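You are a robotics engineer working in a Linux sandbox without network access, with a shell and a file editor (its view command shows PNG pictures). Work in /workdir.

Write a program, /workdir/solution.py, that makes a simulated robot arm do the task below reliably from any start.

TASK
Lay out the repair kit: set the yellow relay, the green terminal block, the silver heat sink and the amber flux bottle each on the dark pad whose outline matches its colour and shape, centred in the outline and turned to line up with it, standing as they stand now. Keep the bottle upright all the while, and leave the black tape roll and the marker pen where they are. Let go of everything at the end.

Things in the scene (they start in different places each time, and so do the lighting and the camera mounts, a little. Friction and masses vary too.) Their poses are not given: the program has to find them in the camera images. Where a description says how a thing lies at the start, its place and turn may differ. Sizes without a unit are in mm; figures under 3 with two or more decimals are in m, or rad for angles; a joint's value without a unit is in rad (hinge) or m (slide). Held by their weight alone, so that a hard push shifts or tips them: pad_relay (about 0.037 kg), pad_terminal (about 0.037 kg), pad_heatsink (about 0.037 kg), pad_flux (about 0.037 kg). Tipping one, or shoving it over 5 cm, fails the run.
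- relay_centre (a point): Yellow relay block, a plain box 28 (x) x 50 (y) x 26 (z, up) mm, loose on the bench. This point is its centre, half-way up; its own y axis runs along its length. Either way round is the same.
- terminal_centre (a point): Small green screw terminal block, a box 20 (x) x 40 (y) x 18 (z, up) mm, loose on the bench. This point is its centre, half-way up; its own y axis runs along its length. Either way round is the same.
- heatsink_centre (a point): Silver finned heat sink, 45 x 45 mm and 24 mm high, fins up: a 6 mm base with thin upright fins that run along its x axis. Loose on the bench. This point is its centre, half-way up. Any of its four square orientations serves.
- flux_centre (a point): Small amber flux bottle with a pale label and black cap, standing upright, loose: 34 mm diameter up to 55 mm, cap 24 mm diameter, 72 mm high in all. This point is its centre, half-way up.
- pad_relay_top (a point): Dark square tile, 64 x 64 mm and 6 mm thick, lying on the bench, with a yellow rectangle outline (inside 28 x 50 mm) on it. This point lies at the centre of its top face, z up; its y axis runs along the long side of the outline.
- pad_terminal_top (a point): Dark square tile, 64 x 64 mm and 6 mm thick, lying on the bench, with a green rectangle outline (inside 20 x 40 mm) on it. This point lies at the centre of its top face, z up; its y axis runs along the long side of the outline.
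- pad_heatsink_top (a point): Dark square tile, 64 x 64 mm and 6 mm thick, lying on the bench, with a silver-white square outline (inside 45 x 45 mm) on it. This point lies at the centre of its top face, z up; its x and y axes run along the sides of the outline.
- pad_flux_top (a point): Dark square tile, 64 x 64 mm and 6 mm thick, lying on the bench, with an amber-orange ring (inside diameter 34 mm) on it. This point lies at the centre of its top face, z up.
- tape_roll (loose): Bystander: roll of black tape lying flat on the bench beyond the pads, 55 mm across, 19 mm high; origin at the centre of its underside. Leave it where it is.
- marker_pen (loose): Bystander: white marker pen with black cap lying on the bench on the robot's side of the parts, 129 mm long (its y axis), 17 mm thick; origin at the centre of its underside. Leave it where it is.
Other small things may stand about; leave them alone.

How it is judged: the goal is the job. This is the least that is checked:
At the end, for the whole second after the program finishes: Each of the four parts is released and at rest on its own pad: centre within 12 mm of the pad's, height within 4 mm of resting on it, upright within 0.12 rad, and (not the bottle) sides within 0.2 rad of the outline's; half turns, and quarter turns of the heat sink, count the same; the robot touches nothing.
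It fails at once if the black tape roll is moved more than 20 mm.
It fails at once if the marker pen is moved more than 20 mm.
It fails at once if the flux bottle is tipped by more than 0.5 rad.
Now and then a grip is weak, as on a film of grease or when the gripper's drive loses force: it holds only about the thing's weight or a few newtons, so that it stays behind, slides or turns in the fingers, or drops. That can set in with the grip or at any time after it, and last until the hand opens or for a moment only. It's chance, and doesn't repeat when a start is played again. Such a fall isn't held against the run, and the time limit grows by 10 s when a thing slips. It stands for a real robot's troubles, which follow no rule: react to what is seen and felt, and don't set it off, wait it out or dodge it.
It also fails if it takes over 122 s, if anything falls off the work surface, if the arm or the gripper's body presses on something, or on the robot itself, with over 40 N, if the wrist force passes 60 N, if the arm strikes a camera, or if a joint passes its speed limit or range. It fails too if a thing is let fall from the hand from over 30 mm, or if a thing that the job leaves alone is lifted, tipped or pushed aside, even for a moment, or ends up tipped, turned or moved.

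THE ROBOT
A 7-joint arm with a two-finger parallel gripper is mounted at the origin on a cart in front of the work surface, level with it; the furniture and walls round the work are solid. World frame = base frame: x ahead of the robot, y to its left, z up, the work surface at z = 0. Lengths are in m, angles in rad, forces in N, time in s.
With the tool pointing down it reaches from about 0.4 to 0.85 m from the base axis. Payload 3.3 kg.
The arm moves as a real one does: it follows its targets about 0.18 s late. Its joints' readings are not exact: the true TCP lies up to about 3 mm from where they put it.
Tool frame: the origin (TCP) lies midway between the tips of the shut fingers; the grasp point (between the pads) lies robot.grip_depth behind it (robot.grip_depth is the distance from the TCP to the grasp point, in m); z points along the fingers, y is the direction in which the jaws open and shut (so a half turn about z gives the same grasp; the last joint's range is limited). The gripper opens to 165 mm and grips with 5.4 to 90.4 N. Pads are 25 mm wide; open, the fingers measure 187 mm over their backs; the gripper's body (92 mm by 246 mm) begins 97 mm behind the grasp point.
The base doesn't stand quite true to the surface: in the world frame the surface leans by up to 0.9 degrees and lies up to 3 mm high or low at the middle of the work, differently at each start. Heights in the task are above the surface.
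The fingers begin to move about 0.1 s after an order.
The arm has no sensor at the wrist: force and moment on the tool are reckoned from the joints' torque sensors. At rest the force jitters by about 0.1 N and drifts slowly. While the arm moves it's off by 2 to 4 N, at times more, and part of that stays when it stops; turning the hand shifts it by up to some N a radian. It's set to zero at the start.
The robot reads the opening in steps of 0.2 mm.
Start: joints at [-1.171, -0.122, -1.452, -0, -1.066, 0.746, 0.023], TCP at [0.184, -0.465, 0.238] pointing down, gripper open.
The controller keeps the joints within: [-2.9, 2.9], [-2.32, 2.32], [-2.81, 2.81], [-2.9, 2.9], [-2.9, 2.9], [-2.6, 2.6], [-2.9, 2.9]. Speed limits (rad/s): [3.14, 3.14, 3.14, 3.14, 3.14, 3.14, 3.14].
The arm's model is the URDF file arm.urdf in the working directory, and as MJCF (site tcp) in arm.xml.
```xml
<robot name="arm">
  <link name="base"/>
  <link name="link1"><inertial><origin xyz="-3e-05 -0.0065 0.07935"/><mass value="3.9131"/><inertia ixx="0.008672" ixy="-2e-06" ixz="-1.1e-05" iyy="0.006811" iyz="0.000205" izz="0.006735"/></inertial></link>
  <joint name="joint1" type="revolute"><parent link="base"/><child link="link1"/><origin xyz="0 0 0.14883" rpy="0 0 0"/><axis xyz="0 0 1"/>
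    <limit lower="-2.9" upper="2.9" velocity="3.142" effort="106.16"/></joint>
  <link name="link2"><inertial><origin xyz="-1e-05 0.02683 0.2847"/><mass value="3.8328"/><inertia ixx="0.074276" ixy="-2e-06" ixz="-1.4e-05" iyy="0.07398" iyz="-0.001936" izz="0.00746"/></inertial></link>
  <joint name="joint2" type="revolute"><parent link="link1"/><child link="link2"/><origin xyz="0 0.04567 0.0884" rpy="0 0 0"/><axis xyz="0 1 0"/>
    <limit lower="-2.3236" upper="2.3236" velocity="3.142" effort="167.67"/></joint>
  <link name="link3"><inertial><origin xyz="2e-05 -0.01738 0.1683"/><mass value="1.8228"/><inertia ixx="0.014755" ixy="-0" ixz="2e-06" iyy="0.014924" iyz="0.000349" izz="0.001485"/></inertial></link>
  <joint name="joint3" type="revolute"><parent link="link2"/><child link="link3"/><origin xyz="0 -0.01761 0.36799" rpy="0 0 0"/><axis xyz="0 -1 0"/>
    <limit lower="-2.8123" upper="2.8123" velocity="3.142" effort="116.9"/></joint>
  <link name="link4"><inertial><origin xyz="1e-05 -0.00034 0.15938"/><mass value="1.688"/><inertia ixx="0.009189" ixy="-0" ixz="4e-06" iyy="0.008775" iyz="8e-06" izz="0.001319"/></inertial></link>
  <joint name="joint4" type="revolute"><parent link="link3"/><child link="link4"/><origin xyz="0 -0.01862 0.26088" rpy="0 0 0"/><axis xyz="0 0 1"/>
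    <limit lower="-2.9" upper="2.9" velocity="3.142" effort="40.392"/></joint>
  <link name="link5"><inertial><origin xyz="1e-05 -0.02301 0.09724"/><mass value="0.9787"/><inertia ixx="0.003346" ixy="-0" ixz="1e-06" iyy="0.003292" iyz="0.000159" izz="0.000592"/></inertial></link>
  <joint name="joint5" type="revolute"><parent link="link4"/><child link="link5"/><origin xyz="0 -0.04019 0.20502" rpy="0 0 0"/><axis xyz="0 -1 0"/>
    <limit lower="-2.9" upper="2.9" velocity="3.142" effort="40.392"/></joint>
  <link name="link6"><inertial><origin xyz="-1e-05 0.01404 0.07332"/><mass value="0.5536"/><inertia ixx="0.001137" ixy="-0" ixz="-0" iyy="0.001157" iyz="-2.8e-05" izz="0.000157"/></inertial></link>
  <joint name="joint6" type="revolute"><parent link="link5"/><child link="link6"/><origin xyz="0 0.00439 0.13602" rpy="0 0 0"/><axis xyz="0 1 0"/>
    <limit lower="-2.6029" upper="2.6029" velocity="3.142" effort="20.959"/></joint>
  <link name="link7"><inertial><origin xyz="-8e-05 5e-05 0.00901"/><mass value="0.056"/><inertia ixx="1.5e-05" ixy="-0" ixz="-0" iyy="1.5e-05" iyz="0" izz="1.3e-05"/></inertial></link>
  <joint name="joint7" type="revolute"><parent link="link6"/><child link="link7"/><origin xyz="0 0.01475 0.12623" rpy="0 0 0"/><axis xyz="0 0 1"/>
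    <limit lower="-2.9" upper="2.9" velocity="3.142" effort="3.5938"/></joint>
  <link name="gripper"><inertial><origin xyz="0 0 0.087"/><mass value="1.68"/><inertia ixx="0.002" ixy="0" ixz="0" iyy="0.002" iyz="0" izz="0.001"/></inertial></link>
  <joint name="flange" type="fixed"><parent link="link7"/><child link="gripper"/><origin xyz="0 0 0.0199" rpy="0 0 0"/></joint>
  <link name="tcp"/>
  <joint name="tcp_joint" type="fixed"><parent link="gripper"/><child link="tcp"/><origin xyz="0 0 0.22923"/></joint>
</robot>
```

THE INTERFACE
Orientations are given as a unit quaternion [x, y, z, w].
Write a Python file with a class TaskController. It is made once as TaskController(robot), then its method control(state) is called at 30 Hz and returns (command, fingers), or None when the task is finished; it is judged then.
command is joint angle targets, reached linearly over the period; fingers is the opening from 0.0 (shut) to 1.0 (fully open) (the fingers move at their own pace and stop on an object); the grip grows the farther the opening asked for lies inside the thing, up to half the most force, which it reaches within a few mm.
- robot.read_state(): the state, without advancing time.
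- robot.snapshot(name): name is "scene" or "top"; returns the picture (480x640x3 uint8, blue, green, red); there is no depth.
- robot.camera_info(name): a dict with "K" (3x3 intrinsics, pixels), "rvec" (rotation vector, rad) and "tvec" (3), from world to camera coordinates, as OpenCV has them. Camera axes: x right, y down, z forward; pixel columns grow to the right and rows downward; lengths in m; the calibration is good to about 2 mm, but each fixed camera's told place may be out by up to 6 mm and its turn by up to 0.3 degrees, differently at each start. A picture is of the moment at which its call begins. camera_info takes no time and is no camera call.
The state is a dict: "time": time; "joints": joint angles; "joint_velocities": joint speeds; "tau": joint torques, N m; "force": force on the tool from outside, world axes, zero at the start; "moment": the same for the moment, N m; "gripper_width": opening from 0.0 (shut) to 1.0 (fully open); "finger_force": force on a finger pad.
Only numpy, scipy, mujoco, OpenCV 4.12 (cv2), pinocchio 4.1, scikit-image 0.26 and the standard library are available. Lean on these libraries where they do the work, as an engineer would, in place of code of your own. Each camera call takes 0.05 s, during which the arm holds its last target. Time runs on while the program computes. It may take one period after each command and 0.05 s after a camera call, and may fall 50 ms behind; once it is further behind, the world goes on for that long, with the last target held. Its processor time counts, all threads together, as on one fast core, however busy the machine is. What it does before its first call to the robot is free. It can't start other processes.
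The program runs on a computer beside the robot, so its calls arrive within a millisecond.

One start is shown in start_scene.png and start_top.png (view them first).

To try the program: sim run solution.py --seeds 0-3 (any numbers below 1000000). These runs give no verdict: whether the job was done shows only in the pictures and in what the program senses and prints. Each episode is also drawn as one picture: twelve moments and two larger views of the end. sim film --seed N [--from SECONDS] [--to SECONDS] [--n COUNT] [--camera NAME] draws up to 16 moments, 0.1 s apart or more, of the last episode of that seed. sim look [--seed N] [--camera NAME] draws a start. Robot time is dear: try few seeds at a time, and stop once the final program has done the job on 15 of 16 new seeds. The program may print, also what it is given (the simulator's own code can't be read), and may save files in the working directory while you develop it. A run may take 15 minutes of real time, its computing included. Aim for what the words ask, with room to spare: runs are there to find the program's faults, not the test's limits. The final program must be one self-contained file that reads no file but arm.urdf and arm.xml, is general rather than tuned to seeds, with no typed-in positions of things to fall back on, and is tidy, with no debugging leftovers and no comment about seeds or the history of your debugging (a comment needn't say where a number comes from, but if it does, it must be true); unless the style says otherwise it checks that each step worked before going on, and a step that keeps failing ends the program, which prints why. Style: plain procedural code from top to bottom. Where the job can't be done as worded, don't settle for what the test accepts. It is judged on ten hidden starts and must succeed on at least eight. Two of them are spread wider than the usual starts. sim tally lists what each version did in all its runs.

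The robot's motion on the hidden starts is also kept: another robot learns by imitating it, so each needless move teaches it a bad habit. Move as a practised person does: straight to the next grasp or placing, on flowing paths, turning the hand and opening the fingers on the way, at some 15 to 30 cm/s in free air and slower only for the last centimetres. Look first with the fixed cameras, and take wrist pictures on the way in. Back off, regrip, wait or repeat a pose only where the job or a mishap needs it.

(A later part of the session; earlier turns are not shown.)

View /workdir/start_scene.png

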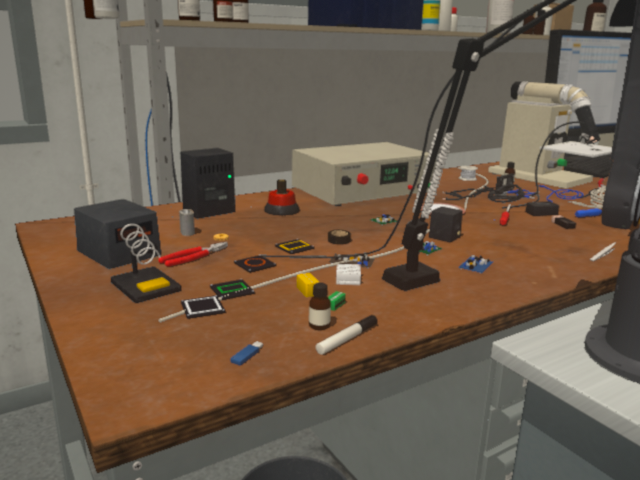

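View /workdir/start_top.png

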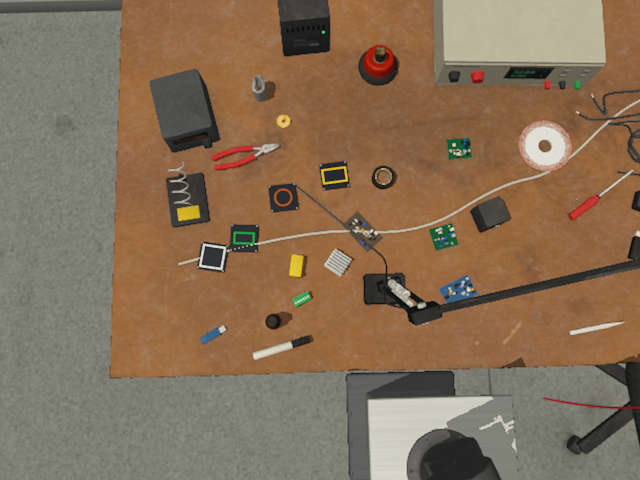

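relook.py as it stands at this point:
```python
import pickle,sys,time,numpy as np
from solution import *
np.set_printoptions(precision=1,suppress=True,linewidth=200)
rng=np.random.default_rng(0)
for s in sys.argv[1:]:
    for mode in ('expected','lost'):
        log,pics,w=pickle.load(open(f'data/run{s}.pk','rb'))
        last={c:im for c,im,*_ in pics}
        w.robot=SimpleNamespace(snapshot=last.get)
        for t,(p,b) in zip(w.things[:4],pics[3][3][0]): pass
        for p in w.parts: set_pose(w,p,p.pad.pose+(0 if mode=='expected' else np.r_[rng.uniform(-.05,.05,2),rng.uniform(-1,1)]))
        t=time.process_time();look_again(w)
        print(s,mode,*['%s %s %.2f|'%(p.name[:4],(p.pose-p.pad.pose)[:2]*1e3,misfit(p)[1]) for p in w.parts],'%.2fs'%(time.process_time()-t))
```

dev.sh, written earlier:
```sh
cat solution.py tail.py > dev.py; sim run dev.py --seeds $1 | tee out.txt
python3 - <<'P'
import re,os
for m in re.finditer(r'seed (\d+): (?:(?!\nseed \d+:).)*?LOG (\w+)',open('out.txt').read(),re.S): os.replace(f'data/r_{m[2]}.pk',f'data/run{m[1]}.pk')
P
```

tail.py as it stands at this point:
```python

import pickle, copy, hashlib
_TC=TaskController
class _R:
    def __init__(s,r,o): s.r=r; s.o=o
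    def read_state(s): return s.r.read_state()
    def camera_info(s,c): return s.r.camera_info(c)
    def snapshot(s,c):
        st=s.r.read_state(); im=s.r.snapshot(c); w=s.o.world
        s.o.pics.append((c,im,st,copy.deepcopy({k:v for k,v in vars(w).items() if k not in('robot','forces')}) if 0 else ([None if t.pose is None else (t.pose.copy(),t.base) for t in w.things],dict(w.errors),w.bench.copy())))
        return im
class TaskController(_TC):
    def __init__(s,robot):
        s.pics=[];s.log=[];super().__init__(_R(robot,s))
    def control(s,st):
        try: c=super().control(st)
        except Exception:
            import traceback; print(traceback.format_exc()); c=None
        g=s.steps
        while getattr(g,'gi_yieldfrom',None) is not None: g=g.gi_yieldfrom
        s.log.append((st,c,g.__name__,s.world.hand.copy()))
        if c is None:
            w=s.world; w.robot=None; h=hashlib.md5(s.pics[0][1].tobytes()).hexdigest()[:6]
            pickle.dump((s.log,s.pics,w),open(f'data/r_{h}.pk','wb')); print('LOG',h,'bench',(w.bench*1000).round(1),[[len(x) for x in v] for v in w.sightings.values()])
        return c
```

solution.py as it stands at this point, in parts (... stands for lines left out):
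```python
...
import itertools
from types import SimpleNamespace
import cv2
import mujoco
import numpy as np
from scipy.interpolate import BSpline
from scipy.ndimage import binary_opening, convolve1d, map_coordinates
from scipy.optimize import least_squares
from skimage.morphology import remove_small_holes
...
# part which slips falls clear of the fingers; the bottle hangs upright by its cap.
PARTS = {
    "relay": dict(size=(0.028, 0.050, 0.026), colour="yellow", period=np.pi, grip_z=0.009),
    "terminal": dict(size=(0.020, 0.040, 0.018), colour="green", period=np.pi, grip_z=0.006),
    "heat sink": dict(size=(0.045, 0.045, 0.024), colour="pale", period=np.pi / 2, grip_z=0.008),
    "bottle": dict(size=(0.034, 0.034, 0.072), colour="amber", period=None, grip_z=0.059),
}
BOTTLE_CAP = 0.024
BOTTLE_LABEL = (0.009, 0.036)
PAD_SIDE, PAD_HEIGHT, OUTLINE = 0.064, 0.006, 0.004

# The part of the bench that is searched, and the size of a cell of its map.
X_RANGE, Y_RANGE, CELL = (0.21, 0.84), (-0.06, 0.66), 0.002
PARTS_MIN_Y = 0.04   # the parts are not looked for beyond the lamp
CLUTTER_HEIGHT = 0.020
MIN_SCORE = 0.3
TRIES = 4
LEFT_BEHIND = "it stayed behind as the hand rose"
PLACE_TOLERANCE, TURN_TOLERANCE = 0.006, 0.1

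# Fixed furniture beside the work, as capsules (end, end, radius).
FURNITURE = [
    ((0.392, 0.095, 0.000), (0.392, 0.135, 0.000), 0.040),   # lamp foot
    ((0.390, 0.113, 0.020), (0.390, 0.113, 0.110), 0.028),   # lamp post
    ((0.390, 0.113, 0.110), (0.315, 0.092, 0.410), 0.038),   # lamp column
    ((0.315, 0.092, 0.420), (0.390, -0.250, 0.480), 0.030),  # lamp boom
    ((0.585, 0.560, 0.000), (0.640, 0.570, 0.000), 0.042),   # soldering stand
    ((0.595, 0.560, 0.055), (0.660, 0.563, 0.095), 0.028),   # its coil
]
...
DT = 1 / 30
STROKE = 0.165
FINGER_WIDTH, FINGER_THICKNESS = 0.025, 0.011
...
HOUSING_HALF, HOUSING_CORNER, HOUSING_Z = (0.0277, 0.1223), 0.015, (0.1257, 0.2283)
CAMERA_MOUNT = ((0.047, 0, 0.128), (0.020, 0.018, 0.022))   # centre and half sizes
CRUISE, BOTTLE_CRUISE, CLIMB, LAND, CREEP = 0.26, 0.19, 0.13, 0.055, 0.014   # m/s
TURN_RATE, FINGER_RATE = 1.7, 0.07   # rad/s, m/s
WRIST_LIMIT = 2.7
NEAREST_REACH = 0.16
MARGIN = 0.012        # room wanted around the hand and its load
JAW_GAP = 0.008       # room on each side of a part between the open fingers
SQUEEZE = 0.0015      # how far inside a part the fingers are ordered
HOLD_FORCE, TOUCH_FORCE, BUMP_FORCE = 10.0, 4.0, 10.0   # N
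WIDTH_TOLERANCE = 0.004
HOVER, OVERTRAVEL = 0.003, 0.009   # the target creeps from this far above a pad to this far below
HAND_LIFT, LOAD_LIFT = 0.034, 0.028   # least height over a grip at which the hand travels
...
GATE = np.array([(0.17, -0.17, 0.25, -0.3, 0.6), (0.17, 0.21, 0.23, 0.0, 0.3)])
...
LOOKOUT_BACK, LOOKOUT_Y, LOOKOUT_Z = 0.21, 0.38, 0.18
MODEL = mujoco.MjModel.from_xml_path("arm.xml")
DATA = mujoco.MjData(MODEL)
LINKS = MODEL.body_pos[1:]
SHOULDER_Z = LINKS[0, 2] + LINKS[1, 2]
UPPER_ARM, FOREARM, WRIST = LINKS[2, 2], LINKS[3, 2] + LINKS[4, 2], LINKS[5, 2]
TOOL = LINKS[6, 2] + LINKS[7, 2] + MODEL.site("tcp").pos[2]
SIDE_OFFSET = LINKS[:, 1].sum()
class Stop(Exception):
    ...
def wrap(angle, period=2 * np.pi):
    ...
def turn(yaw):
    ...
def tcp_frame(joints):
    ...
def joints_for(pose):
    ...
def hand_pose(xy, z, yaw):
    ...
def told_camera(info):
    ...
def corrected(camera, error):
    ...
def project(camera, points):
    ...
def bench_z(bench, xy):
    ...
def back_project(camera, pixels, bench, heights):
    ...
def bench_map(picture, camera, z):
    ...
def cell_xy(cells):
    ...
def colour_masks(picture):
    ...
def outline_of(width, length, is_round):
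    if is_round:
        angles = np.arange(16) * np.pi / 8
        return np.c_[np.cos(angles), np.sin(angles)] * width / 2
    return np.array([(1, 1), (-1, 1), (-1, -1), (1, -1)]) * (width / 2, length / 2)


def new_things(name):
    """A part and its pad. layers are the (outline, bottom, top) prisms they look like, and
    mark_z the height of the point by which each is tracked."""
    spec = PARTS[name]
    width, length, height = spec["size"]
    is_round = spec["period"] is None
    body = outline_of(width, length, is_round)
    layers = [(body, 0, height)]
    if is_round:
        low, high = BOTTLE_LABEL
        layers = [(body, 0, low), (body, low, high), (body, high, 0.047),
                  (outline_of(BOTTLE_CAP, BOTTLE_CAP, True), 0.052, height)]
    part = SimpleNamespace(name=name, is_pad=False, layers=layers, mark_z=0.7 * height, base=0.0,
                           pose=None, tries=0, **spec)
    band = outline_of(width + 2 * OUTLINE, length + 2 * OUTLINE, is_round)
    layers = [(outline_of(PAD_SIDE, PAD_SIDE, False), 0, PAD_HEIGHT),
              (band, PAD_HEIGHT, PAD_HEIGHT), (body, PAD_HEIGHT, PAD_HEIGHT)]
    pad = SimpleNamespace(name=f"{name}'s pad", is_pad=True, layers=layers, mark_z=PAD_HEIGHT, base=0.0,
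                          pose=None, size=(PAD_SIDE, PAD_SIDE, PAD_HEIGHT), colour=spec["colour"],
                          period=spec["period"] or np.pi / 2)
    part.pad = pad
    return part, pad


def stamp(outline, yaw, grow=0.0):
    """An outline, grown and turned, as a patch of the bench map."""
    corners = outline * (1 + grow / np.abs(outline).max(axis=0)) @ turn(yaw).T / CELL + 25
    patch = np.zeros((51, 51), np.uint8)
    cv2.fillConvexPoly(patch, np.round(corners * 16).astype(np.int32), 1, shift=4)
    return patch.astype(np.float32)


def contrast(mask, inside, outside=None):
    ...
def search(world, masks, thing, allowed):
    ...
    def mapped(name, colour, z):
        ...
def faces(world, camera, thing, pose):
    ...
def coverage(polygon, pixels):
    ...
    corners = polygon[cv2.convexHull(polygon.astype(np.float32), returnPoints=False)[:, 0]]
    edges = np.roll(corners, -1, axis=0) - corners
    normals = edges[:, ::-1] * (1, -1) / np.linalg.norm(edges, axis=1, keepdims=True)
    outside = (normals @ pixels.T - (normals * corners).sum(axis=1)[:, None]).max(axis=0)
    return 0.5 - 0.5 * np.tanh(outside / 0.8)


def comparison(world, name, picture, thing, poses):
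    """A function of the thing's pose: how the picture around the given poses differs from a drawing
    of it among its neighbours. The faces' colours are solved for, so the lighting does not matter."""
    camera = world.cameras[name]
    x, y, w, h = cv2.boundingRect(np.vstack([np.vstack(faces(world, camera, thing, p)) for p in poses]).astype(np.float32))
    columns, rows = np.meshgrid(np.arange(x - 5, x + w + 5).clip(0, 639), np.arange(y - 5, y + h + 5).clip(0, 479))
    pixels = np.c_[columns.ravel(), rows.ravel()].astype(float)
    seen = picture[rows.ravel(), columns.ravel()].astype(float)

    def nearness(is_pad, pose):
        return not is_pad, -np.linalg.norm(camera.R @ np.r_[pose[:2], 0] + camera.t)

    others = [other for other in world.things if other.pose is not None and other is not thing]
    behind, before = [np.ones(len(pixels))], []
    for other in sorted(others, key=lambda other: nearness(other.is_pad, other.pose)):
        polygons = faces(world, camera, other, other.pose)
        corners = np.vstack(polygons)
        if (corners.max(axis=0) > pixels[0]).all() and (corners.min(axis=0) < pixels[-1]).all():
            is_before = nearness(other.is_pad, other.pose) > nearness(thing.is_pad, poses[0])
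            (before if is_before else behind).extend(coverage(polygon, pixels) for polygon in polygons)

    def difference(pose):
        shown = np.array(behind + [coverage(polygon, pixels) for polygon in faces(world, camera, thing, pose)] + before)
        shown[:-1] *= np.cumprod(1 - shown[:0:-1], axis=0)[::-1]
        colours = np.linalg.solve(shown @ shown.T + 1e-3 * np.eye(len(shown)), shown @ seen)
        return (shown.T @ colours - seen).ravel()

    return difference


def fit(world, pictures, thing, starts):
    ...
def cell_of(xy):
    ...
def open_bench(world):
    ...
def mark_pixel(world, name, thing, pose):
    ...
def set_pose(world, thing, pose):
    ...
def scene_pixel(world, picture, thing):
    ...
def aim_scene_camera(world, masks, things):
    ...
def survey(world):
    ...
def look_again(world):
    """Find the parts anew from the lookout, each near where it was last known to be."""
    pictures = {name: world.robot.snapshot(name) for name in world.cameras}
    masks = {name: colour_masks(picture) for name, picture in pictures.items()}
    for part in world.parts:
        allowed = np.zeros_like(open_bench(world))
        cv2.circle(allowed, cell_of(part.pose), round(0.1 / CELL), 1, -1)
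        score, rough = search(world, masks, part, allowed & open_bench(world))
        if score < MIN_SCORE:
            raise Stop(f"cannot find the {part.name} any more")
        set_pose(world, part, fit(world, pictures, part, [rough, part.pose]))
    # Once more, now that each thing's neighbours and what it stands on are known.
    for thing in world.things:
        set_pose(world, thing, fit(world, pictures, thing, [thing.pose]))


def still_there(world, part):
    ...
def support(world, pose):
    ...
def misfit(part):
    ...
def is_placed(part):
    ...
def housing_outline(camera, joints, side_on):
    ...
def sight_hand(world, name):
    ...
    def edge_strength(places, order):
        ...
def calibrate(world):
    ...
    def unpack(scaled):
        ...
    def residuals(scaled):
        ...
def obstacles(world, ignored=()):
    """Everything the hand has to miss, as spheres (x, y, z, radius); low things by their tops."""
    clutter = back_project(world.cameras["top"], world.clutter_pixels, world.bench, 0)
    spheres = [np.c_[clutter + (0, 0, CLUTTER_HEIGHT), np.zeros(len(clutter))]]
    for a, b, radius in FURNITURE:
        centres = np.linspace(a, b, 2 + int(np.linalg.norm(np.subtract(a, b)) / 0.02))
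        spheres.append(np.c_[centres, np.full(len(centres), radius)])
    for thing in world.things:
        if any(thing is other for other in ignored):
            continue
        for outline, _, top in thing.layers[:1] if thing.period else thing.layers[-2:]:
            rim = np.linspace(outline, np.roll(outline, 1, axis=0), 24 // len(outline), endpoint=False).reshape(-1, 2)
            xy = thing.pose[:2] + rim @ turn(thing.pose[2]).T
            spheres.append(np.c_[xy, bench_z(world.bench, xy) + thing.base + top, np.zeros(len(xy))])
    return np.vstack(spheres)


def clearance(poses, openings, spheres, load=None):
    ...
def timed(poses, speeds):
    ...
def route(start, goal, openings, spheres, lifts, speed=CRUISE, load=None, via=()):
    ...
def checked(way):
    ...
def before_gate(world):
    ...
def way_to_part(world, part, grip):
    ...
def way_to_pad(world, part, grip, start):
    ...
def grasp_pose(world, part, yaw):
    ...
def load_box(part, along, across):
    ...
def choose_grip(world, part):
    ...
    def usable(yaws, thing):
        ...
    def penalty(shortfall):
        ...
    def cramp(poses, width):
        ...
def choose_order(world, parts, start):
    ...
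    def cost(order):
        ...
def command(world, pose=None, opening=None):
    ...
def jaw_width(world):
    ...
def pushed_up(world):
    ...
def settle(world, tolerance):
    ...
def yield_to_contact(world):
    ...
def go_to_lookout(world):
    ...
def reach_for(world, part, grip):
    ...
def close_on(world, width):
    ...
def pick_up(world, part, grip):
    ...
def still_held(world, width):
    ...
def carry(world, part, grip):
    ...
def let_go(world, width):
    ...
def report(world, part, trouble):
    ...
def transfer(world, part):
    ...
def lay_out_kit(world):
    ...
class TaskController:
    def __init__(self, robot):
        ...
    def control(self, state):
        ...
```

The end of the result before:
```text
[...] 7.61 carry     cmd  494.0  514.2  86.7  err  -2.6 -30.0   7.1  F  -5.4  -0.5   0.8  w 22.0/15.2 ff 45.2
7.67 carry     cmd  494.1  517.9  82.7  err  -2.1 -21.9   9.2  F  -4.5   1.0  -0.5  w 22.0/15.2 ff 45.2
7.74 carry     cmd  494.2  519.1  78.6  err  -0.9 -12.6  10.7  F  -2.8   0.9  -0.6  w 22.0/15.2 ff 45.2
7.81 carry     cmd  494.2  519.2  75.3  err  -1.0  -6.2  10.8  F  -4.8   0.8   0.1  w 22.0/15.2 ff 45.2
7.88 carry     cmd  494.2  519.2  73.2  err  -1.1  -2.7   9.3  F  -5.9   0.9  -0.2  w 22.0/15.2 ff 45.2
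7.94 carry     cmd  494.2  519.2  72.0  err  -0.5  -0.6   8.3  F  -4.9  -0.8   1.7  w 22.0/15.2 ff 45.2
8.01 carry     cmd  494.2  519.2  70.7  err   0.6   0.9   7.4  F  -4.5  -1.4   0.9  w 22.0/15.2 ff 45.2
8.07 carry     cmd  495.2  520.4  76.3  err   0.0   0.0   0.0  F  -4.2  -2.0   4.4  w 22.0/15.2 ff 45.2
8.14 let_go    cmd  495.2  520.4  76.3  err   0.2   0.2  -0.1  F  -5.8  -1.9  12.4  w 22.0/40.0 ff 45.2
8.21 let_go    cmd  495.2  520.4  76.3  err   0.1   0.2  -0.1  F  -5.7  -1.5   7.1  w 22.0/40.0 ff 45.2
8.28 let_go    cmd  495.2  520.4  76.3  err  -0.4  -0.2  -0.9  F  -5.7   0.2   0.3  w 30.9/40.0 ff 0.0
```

```bash
cd /workdir; python3 - <<'E'
s=open('solution.py').read()
def rep(a,b):
    global s
    assert s.count(a)==1,(s.count(a),a)
    s=s.replace(a,b)
rep('''def comparison(''','''def drawn(thing, polygons, pixels):
    """The coverage of each of a thing's colours; a pad's outline is a band on one dark tile."""
    covers = [coverage(polygon, pixels) for polygon in polygons]
    return [covers[0], covers[1] - covers[2]] if thing.is_pad else covers


def comparison(''')
rep(".extend(coverage(polygon, pixels) for polygon in polygons)",".extend(drawn(other, polygons, pixels))")
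rep("[coverage(polygon, pixels) for polygon in faces(world, camera, thing, pose)]","drawn(thing, faces(world, camera, thing, pose), pixels)")
rep("        set_pose(world, part, fit(world, pictures, part, [rough, part.pose]))","        print('   rough',part.name,round(score,2),((rough-part.pad.pose)[:2]*1e3).round())\n        set_pose(world, part, fit(world, pictures, part, [rough, part.pose]))")
open('solution.py','w').write(s)
E
OMP_NUM_THREADS=1 python3 relook.py 0 1 2 3 4 5 6 7 > o.txt; grep -v rough o.txt; grep rough o.txt | sort -u | paste - - - -; sed -i "/print('   rough'/d" solution.py
```

```text
0 expected rela [-0.   1.3] 0.00| term [1.5 0.1] 0.03| heat [-3.5  0.6] 0.02| bott [-2.  -0.8] 0.00| 0.37s
0 lost rela [0.  1.2] 0.00| term [1.5 0.1] 0.03| heat [-3.3  0.6] 0.03| bott [-2.3 -0.6] 0.00| 0.63s
1 expected rela [3.1 2.2] 0.00| term [-0.9  0.5] 0.02| heat [-3.4  2.1] 0.00| bott [-1.9  2. ] 0.00| 0.37s
1 lost rela [3.  2.2] 0.00| term [-0.7  0.5] 0.02| heat [-3.4  2.1] 0.00| bott [-1.7  1.7] 0.00| 0.66s
2 expected rela [0.4 0.5] 0.01| term [0.1 0.9] 0.03| heat [-1.4  2.8] 0.02| bott [ 0.6 -4.1] 0.00| 0.46s
2 lost rela [0.3 1. ] 0.00| term [0.1 1. ] 0.02| heat [-1.4  2.8] 0.02| bott [ 0.5 -4.1] 0.00| 0.73s
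3 expected rela [1.3 0.9] 0.01| term [ 1.2 -0.4] 0.00| heat [-2.   1.2] 0.02| bott [-1.1  1.6] 0.00| 0.32s
3 lost rela [1.3 1. ] 0.02| term [ 1.2 -0.4] 0.01| heat [-2.   1.2] 0.02| bott [-0.9  1.5] 0.00| 0.66s
4 expected rela [0.5 1.8] 0.01| term [0.9 0.7] 0.02| heat [-3.8  2.2] 0.01| bott [ 0.5 -1.9] 0.00| 0.33s
4 lost rela [0.5 1.8] 0.01| term [1.1 0.7] 0.02| heat [-3.6  2.3] 0.01| bott [ 0.6 -1.9] 0.00| 0.62s
5 expected rela [1.2 1.6] 0.00| term [-0.2 -0. ] 0.04| heat [-4.6 -2.5] 0.02| bott [-1.8  1.5] 0.00| 0.32s
5 lost rela [1.2 1.6] 0.00| term [-0.2 -0. ] 0.04| heat [-4.8 -2.5] 0.02| bott [-1.9  1.4] 0.00| 0.61s
6 expected rela [-1.3 -0.3] 0.03| term [-0.4  0.4] 0.02| heat [-3.4  3.7] 0.02| bott [4.1 2.1] 0.00| 0.35s
6 lost rela [-1.2 -0.3] 0.03| term [-0.4  0.4] 0.02| heat [-3.4  3.7] 0.02| bott [4.2 2.1] 0.00| 0.54s
7 expected rela [-0.4  0.9] 0.00| term [-0.8  0.5] 0.03| heat [-0.4  2. ] 0.02| bott [ 1.6 -0.7] 0.00| 0.32s
7 lost rela [-0.4  0.9] 0.00| term [-0.7  0.4] 0.03| heat [-0.5  2.1] 0.02| bott [ 1.7 -0.8] 0.00| 0.83s
   rough bottle 0.7 [6. 3.]	   rough bottle 0.71 [ -9. -25.]	   rough bottle 0.72 [ 3. -1.]	   rough bottle 0.73 [  1. -10.]
   rough bottle 0.73 [3. 0.]	   rough bottle 0.74 [-1.  3.]	   rough bottle 0.74 [3. 1.]	   rough bottle 0.76 [3. 7.]
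   rough heat sink 0.81 [-3.  1.]	   rough heat sink 0.82 [-2.  1.]	   rough heat sink 0.83 [-1.  1.]	   rough heat sink 0.84 [-1.  1.]
   rough heat sink 0.85 [-2.  1.]	   rough heat sink 0.89 [-3.  0.]	   rough heat sink 0.9 [-2. -2.]	   rough heat sink 0.9 [-4. -0.]
   rough relay 0.79 [2. 0.]	   rough relay 0.82 [-1. -1.]	   rough relay 0.84 [-0.  0.]	   rough relay 0.88 [-1. -1.]
   rough relay 0.88 [-3. -2.]	   rough relay 0.9 [-1. -0.]	   rough relay 0.92 [-2. -1.]	   rough relay 0.94 [-2. -1.]
   rough terminal 0.65 [-0. -1.]	   rough terminal 0.66 [ 1. -1.]	   rough terminal 0.68 [-0. -0.]	   rough terminal 0.68 [-1. -0.]
   rough terminal 0.68 [-5.  4.]	   rough terminal 0.69 [-0. -1.]	   rough terminal 0.7 [-1. -1.]	   rough terminal 0.72 [-1. -0.]
```

```bash
cd /workdir; cat > hs.py <<'E'
import pickle,sys,time,numpy as np
from solution import *
np.set_printoptions(precision=1,suppress=True,linewidth=200)
ims=[]
for s in range(8):
    log,pics,w=pickle.load(open(f'data/run{s}.pk','rb'))
    last={c:im for c,im,*_ in pics}
    for p in w.parts: set_pose(w,p,p.pad.pose)
    p=w.parts[2];o=[]
    for cams in (['top'],['scene'],['top','scene']):
        o.append((fit(w,{c:last[c] for c in cams},p,[p.pad.pose])-p.pad.pose)[:2]*1e3)
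    first={c:im for c,im,*_ in pics[:2]}
    p.pad.pose[:2]; pad0=fit(w if 0 else SimpleNamespace(**{**vars(w),'things':w.things[:4]}),{'top':first['top']},p.pad,[p.pad.pose])
    print(s,*o,'pad moved',(p.pad.pose-pad0)[:2]*1e3)
    cam=w.cameras['scene'];x,y=(project(cam,np.r_[p.pose[:2],.018])-25).astype(int)
    v=cv2.resize(last['scene'][y:y+50,x:x+50],None,fx=8,fy=8,interpolation=cv2.INTER_CUBIC)
    for f in faces(w,cam,p,pad0): cv2.polylines(v,[np.int32((cv2.convexHull(f.astype(np.float32))-(x,y)+.5)*8*16-8)],True,(255,0,255),1,cv2.LINE_AA,4)
    ims.append(v)
cv2.imwrite('pics/a.png',np.vstack([np.hstack(ims[:4]),np.hstack(ims[4:])]))
E
python3 hs.py
```

View /workdir/pics/a.png

```text
0 [-2.6 -0.2] [-7.3  3.7] [-3.2  0.6] pad moved [-0.2  0.1]
1 [-3.2  1.7] [-5.6  5.5] [-3.4  2.4] pad moved [-0.  -0.4]
2 [-2.3 -1.8] [-1.4  3.3] [-1.4  2.6] pad moved [-0.3  0.2]
3 [-2.1  0.6] [0.3 1. ] [-1.8  1.2] pad moved [-0.1 -0.2]
4 [-3.5  2.2] [-4.2  2.9] [-3.5  2.3] pad moved [-0.   0.1]
5 [-4.6 -2.8] [-5.7 -0.9] [-4.7 -2.4] pad moved [0.1 0.2]
6 [-2.6  3.5] [-5.3  4.8] [-3.4  3.9] pad moved [-0.2 -0.3]
7 [-0.7  1. ] [-0.3  2.8] [-0.3  1.9] pad moved [-0.2 -0.1]
```

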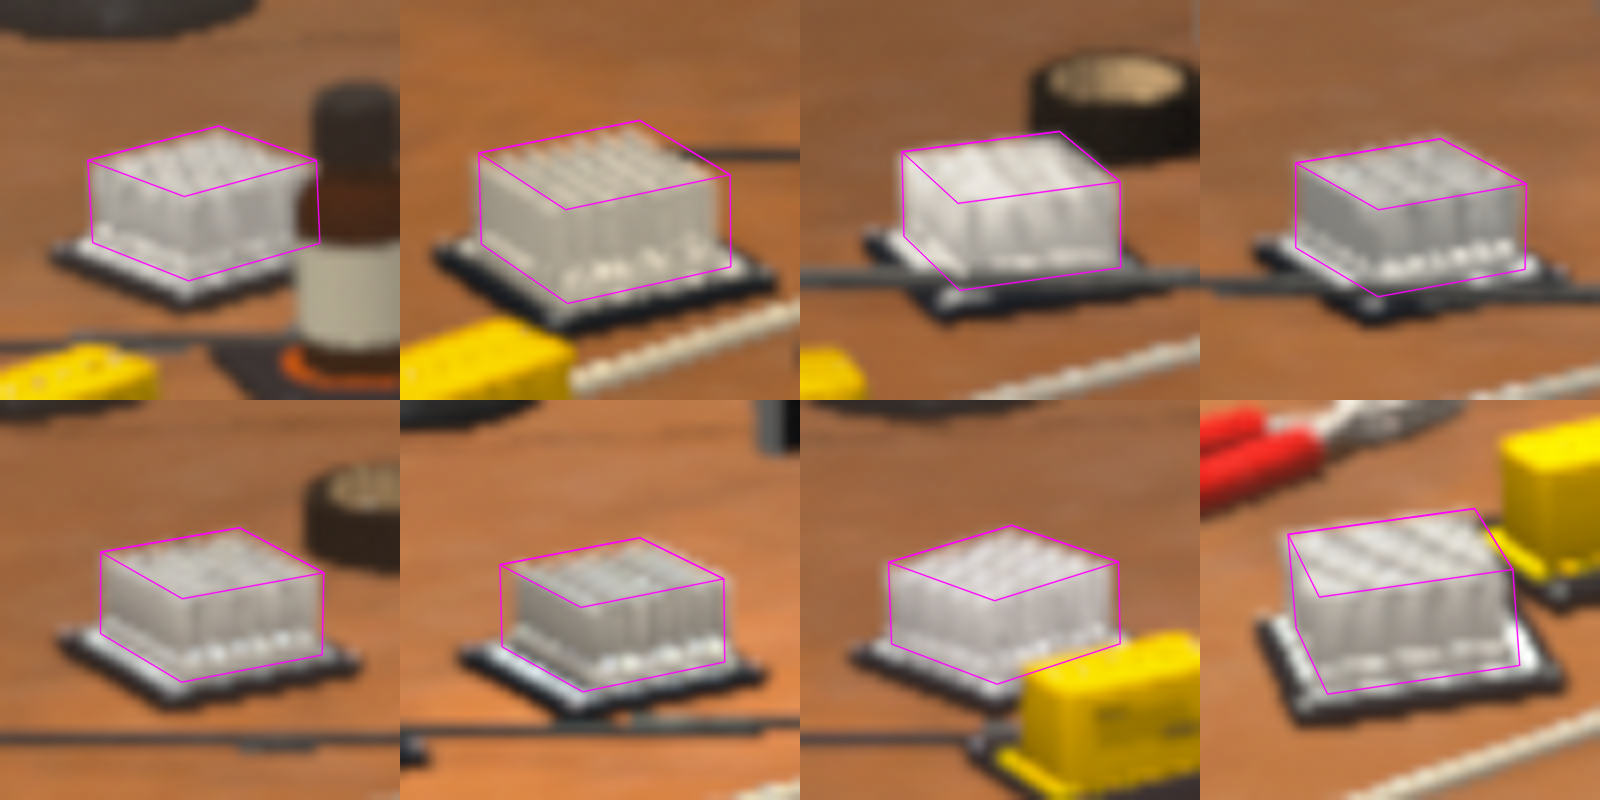

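```bash
cd /workdir; cat > hs2.py <<'E'
import pickle,sys,time,numpy as np
from solution import *
np.set_printoptions(precision=1,suppress=True,linewidth=200)
W=[pickle.load(open(f'data/run{s}.pk','rb')) for s in (0,1,2,3,4,6,7)]
o=lambda a:outline_of(a,a,False)
for nm,L in dict(a=[(o(.045),0,.024)],b=[(o(.0435),0,.0225)],c=[(o(.043),0,.021)],d=[(o(.045),0,.006),(o(.043),.006,.023)],e=[(o(.045),0,.006),(o(.043),.006,.0215)]).items():
  r=[];r2=[]
  for log,pics,w in W:
    last={c:im for c,im,*_ in pics}
    for p in w.parts: set_pose(w,p,p.pad.pose)
    p=w.parts[2];p.layers=L
    r.append((fit(w,last,p,[p.pad.pose+(-.002,.001,0)])-p.pad.pose)[:2]*1e3)
    for t,(q,b) in zip(w.things,pics[8][3][0]): pass
    for t,(q,b) in zip(w.things,pics[2][3][0]): set_pose(w,t,q)
    first={c:im for c,im,*_ in pics[:2]}
    set_pose(w,p,fit(w,{'top':first['top']},p,[p.pose])); r2.append(scene_pixel(w,first['scene'],p)-p.pixel*0-mark_pixel(w,'scene',p,p.pose))
  r=np.array(r);print(nm,r.mean(0),np.linalg.norm(r,axis=1),'stereo',np.mean(r2,0),np.std(r2,0))
E
python3 hs2.py
```

```text
a [-2.4  2.1] [3.3 4.1 2.9 2.2 4.2 5.2 2. ] stereo [-0.5 -0.1] [0.2 0.4]
b [-4.3  3.6] [12.9  2.6 10.4  6.   4.2  9.2  3.2] stereo [-0.2 -0.6] [0.3 0.2]
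c [-2.4  2.2] [13.   2.8  2.7  5.   2.7  5.8  1.9] stereo [-0.  -1.1] [0.3 0.3]
d [-4.9  2.8] [10.4  3.3  9.1  6.1  2.   7.8  4.5] stereo [-0.2 -0.6] [0.3 0.4]
e [-3.8  1.9] [9.8 3.3 2.3 6.  1.4 6.4 4.3] stereo [-0.1 -1.3] [0.3 0.2]
```

```bash
cd /workdir; sed -i 's/  for log,pics,w in W:/  for log,pics,w in __import__("copy").deepcopy(W):/' hs2.py; python3 hs2.py
```

```text
a [-2.4  2.1] [3.3 4.1 2.9 2.2 4.2 5.2 2. ] stereo [-0.5 -0.1] [0.2 0.4]
b [-1.2  1.5] [1.6 3.8 1.4 0.6 3.1 3.3 1.9] stereo [-0.2 -0.6] [0.3 0.2]
c [-0.1  1. ] [0.6 2.2 1.2 0.3 1.9 1.8 2. ] stereo [-0.  -1.1] [0.3 0.3]
d [-1.3  1.7] [2.7 3.9 2.2 0.4 3.3 3.5 1.9] stereo [-0.2 -0.6] [0.3 0.4]
e [-0.4  1.2] [1.3 3.1 1.4 0.5 2.  2.1 2. ] stereo [-0.1 -1.3] [0.3 0.2]
```

```bash
cd /workdir; python3 - <<'E'
s=open('solution.py').read()
def rep(a,b):
    global s
    assert s.count(a)==1,(s.count(a),a)
    s=s.replace(a,b)
a=s.index('def new_things'); b=s.index('def stamp')
s=s[:a]+'''def new_things(name):
    """A part and its pad. layers are the (outline, bottom, top) prisms they look like, solids
    the (outline, top) prisms they fill, and mark_z the height of the point that is tracked."""
    spec = PARTS[name]
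    width, length, height = spec["size"]
    is_round = spec["period"] is None
    body = outline_of(width, length, is_round)
    layers, solids = [(body, 0, height)], [(body, height)]
    if name == "heat sink":
        # Its thin fins make it look a little smaller than it is.
        layers = [(outline_of(width - 0.002, length - 0.002, False), 0, height - 0.002)]
    if name == "bottle":
        cap = outline_of(BOTTLE_CAP, BOTTLE_CAP, True)
        low, high = BOTTLE_LABEL
        layers = [(body, 0, low), (body, low, high), (body, high, 0.047), (cap, 0.052, height)]
        solids = [(body, BOTTLE_SHOULDER), (cap, height)]
    tile = outline_of(PAD_SIDE, PAD_SIDE, False)
    band = outline_of(width + 2 * OUTLINE, length + 2 * OUTLINE, is_round)
    pad = SimpleNamespace(name=f"{name}'s pad", is_pad=True, size=(PAD_SIDE, PAD_SIDE, PAD_HEIGHT),
                          colour=spec["colour"], period=spec["period"] or np.pi / 2,
                          layers=[(tile, 0, PAD_HEIGHT), (band, PAD_HEIGHT, PAD_HEIGHT), (body, PAD_HEIGHT, PAD_HEIGHT)],
                          solids=[(tile, PAD_HEIGHT)], mark_z=PAD_HEIGHT, pose=None, base=0.0)
    part = SimpleNamespace(name=name, is_pad=False, layers=layers, solids=solids, mark_z=0.7 * height,
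                           pose=None, base=0.0, pad=pad, tries=0, **spec)
    return part, pad


'''+s[b:]
rep("BOTTLE_CAP = 0.024\nBOTTLE_LABEL = (0.009, 0.036)","BOTTLE_CAP, BOTTLE_SHOULDER, BOTTLE_LABEL = 0.024, 0.055, (0.009, 0.036)")
rep("for outline, _, top in thing.layers[:1] if thing.period else thing.layers[-2:]:","for outline, top in thing.solids:")
rep("24 // len(outline)","32 // len(outline)")
rep("        set_pose(world, part, fit(world, pictures, part, [rough, part.pose]))","""        starts = [rough, part.pose] if np.hypot(*(rough - part.pose)[:2]) < 0.035 else [rough]
        set_pose(world, part, fit(world, pictures, part, starts))""")
rep("= 0.006, 0.1","= 0.007, 0.1")
open('solution.py','w').write(s)
E
cat > inject.py <<'E'

_TC2=TaskController
class TaskController(_TC2):
    done=(); left=0; rng=np.random.default_rng(1); frac=None
    def control(s,st):
        c=super().control(st)
        g=s.steps
        while getattr(g,'gi_yieldfrom',None) is not None: g=g.gi_yieldfrom
        if c and g.__name__=='carry':
            L=g.gi_frame.f_locals; p=L['part']; here=tcp_frame(st['joints'])[0]
            if s.frac is None: s.frac=(abs(hash(p.pad.pose[0]))%100)/100*.85+.05
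            d=np.hypot(*(here[:2]-L['origin'][:2]))/np.hypot(*(L['goal']-L['origin'])[:2])
            if p.name not in s.done and d>s.frac and here[2]-L['origin'][2]<.0295:
                s.done+=(p.name,); s.left=3; s.w=L['width']+.003; print('inject',p.name,round(st['time'],1),round(d,2)); s.frac=None
        if c and s.left: s.left-=1; c=(c[0],s.w/STROKE)
        return c
E
sed 's/tail.py >/tail.py inject.py >/' dev.sh > devi.sh; bash devi.sh 8-10
```

```text
seed 8: ran (36.78 s, 1.58 s of it while the program computed)
  peaks (forces smoothed over 0.04 s; joint_speed as a share of its limit): {'wrist_N': 17.11, 'joint_speed': 0.58}
  printed:
    inject terminal 6.7 0.48
    7.2 s, terminal: it slipped out of the fingers
    inject relay 13.1 0.52
    inject heat sink 18.2 1.0
    inject bottle 25.6 0.06
    26.2 s, bottle: it slipped out of the fingers
    relay: on its pad, seen 2.3 mm off centre and 0.03 rad out of line
    terminal: on its pad, seen 0.6 mm off centre and 0.01 rad out of line
    heat sink: on its pad, seen 1.9 mm off centre and 0.00 rad out of line
    bottle: on its pad, seen 1.3 mm off centre and 0.00 rad out of line
    LOG 3fd788 bench [-0.1 -2.4 -2.6] [[57, 36, 37, 43, 42, 46, 45], [120, 99, 94, 84, 60, 85, 89]]
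seed 9: ran (32.42 s, 1.36 s of it while the program computed)
  peaks (forces smoothed over 0.04 s; joint_speed as a share of its limit): {'wrist_N': 16.43, 'joint_speed': 0.57}
  printed:
    inject relay 6.5 0.16
    7.1 s, relay: it slipped out of the fingers
    inject heat sink 17.8 0.94
    inject bottle 23.0 1.0
    inject terminal 28.0 0.76
    28.5 s, terminal: it slipped out of the fingers
    relay: on its pad, seen 0.2 mm off centre and 0.02 rad out of line
    terminal: on its pad, seen 5.9 mm off centre and 0.06 rad out of line
    heat sink: on its pad, seen 3.8 mm off centre and 0.03 rad out of line
    bottle: on its pad, seen 0.5 mm off centre and 0.00 rad out of line
    LOG b32fd0 bench [-1.3 -6.  -4.7] [[56, 27, 38, 39, 49, 54], [147, 110, 91, 114, 140, 127]]
seed 10: ran (60.12 s, 2.85 s of it while the program computed)
  peaks (forces smoothed over 0.04 s; joint_speed as a share of its limit): {'wrist_N': 24.54, 'joint_speed': 0.55}
  printed:
    inject bottle 7.8 0.83
    8.3 s, bottle: it slipped out of the fingers
    inject heat sink 14.6 0.85
    inject relay 18.0 0.43
    18.6 s, relay: it slipped out of the fingers
    inject terminal 24.4 0.61
    24.9 s, terminal: it slipped out of the fingers
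    39.0 s, bottle: the fingers did not find it
    49.2 s, bottle: the fingers did not find it
    55.8 s, bottle: the fingers did not find it
    Stopped: the bottle is not on its pad after 4 tries
    LOG adb4a1 bench [ 1.6 -7.1  4.7] [[68, 64, 61, 45, 35, 43, 36, 34, 26, 43, 44], [134, 139, 134, 75, 81, 106, 87, 55, 72, 67, 66]]
seed 8 drawn, picture: /workdir/pics/film_32_8.png
seed 9 drawn, picture: /workdir/pics/film_32_9.png
seed 10 drawn, picture: /workdir/pics/film_32_10.png
3 run
```

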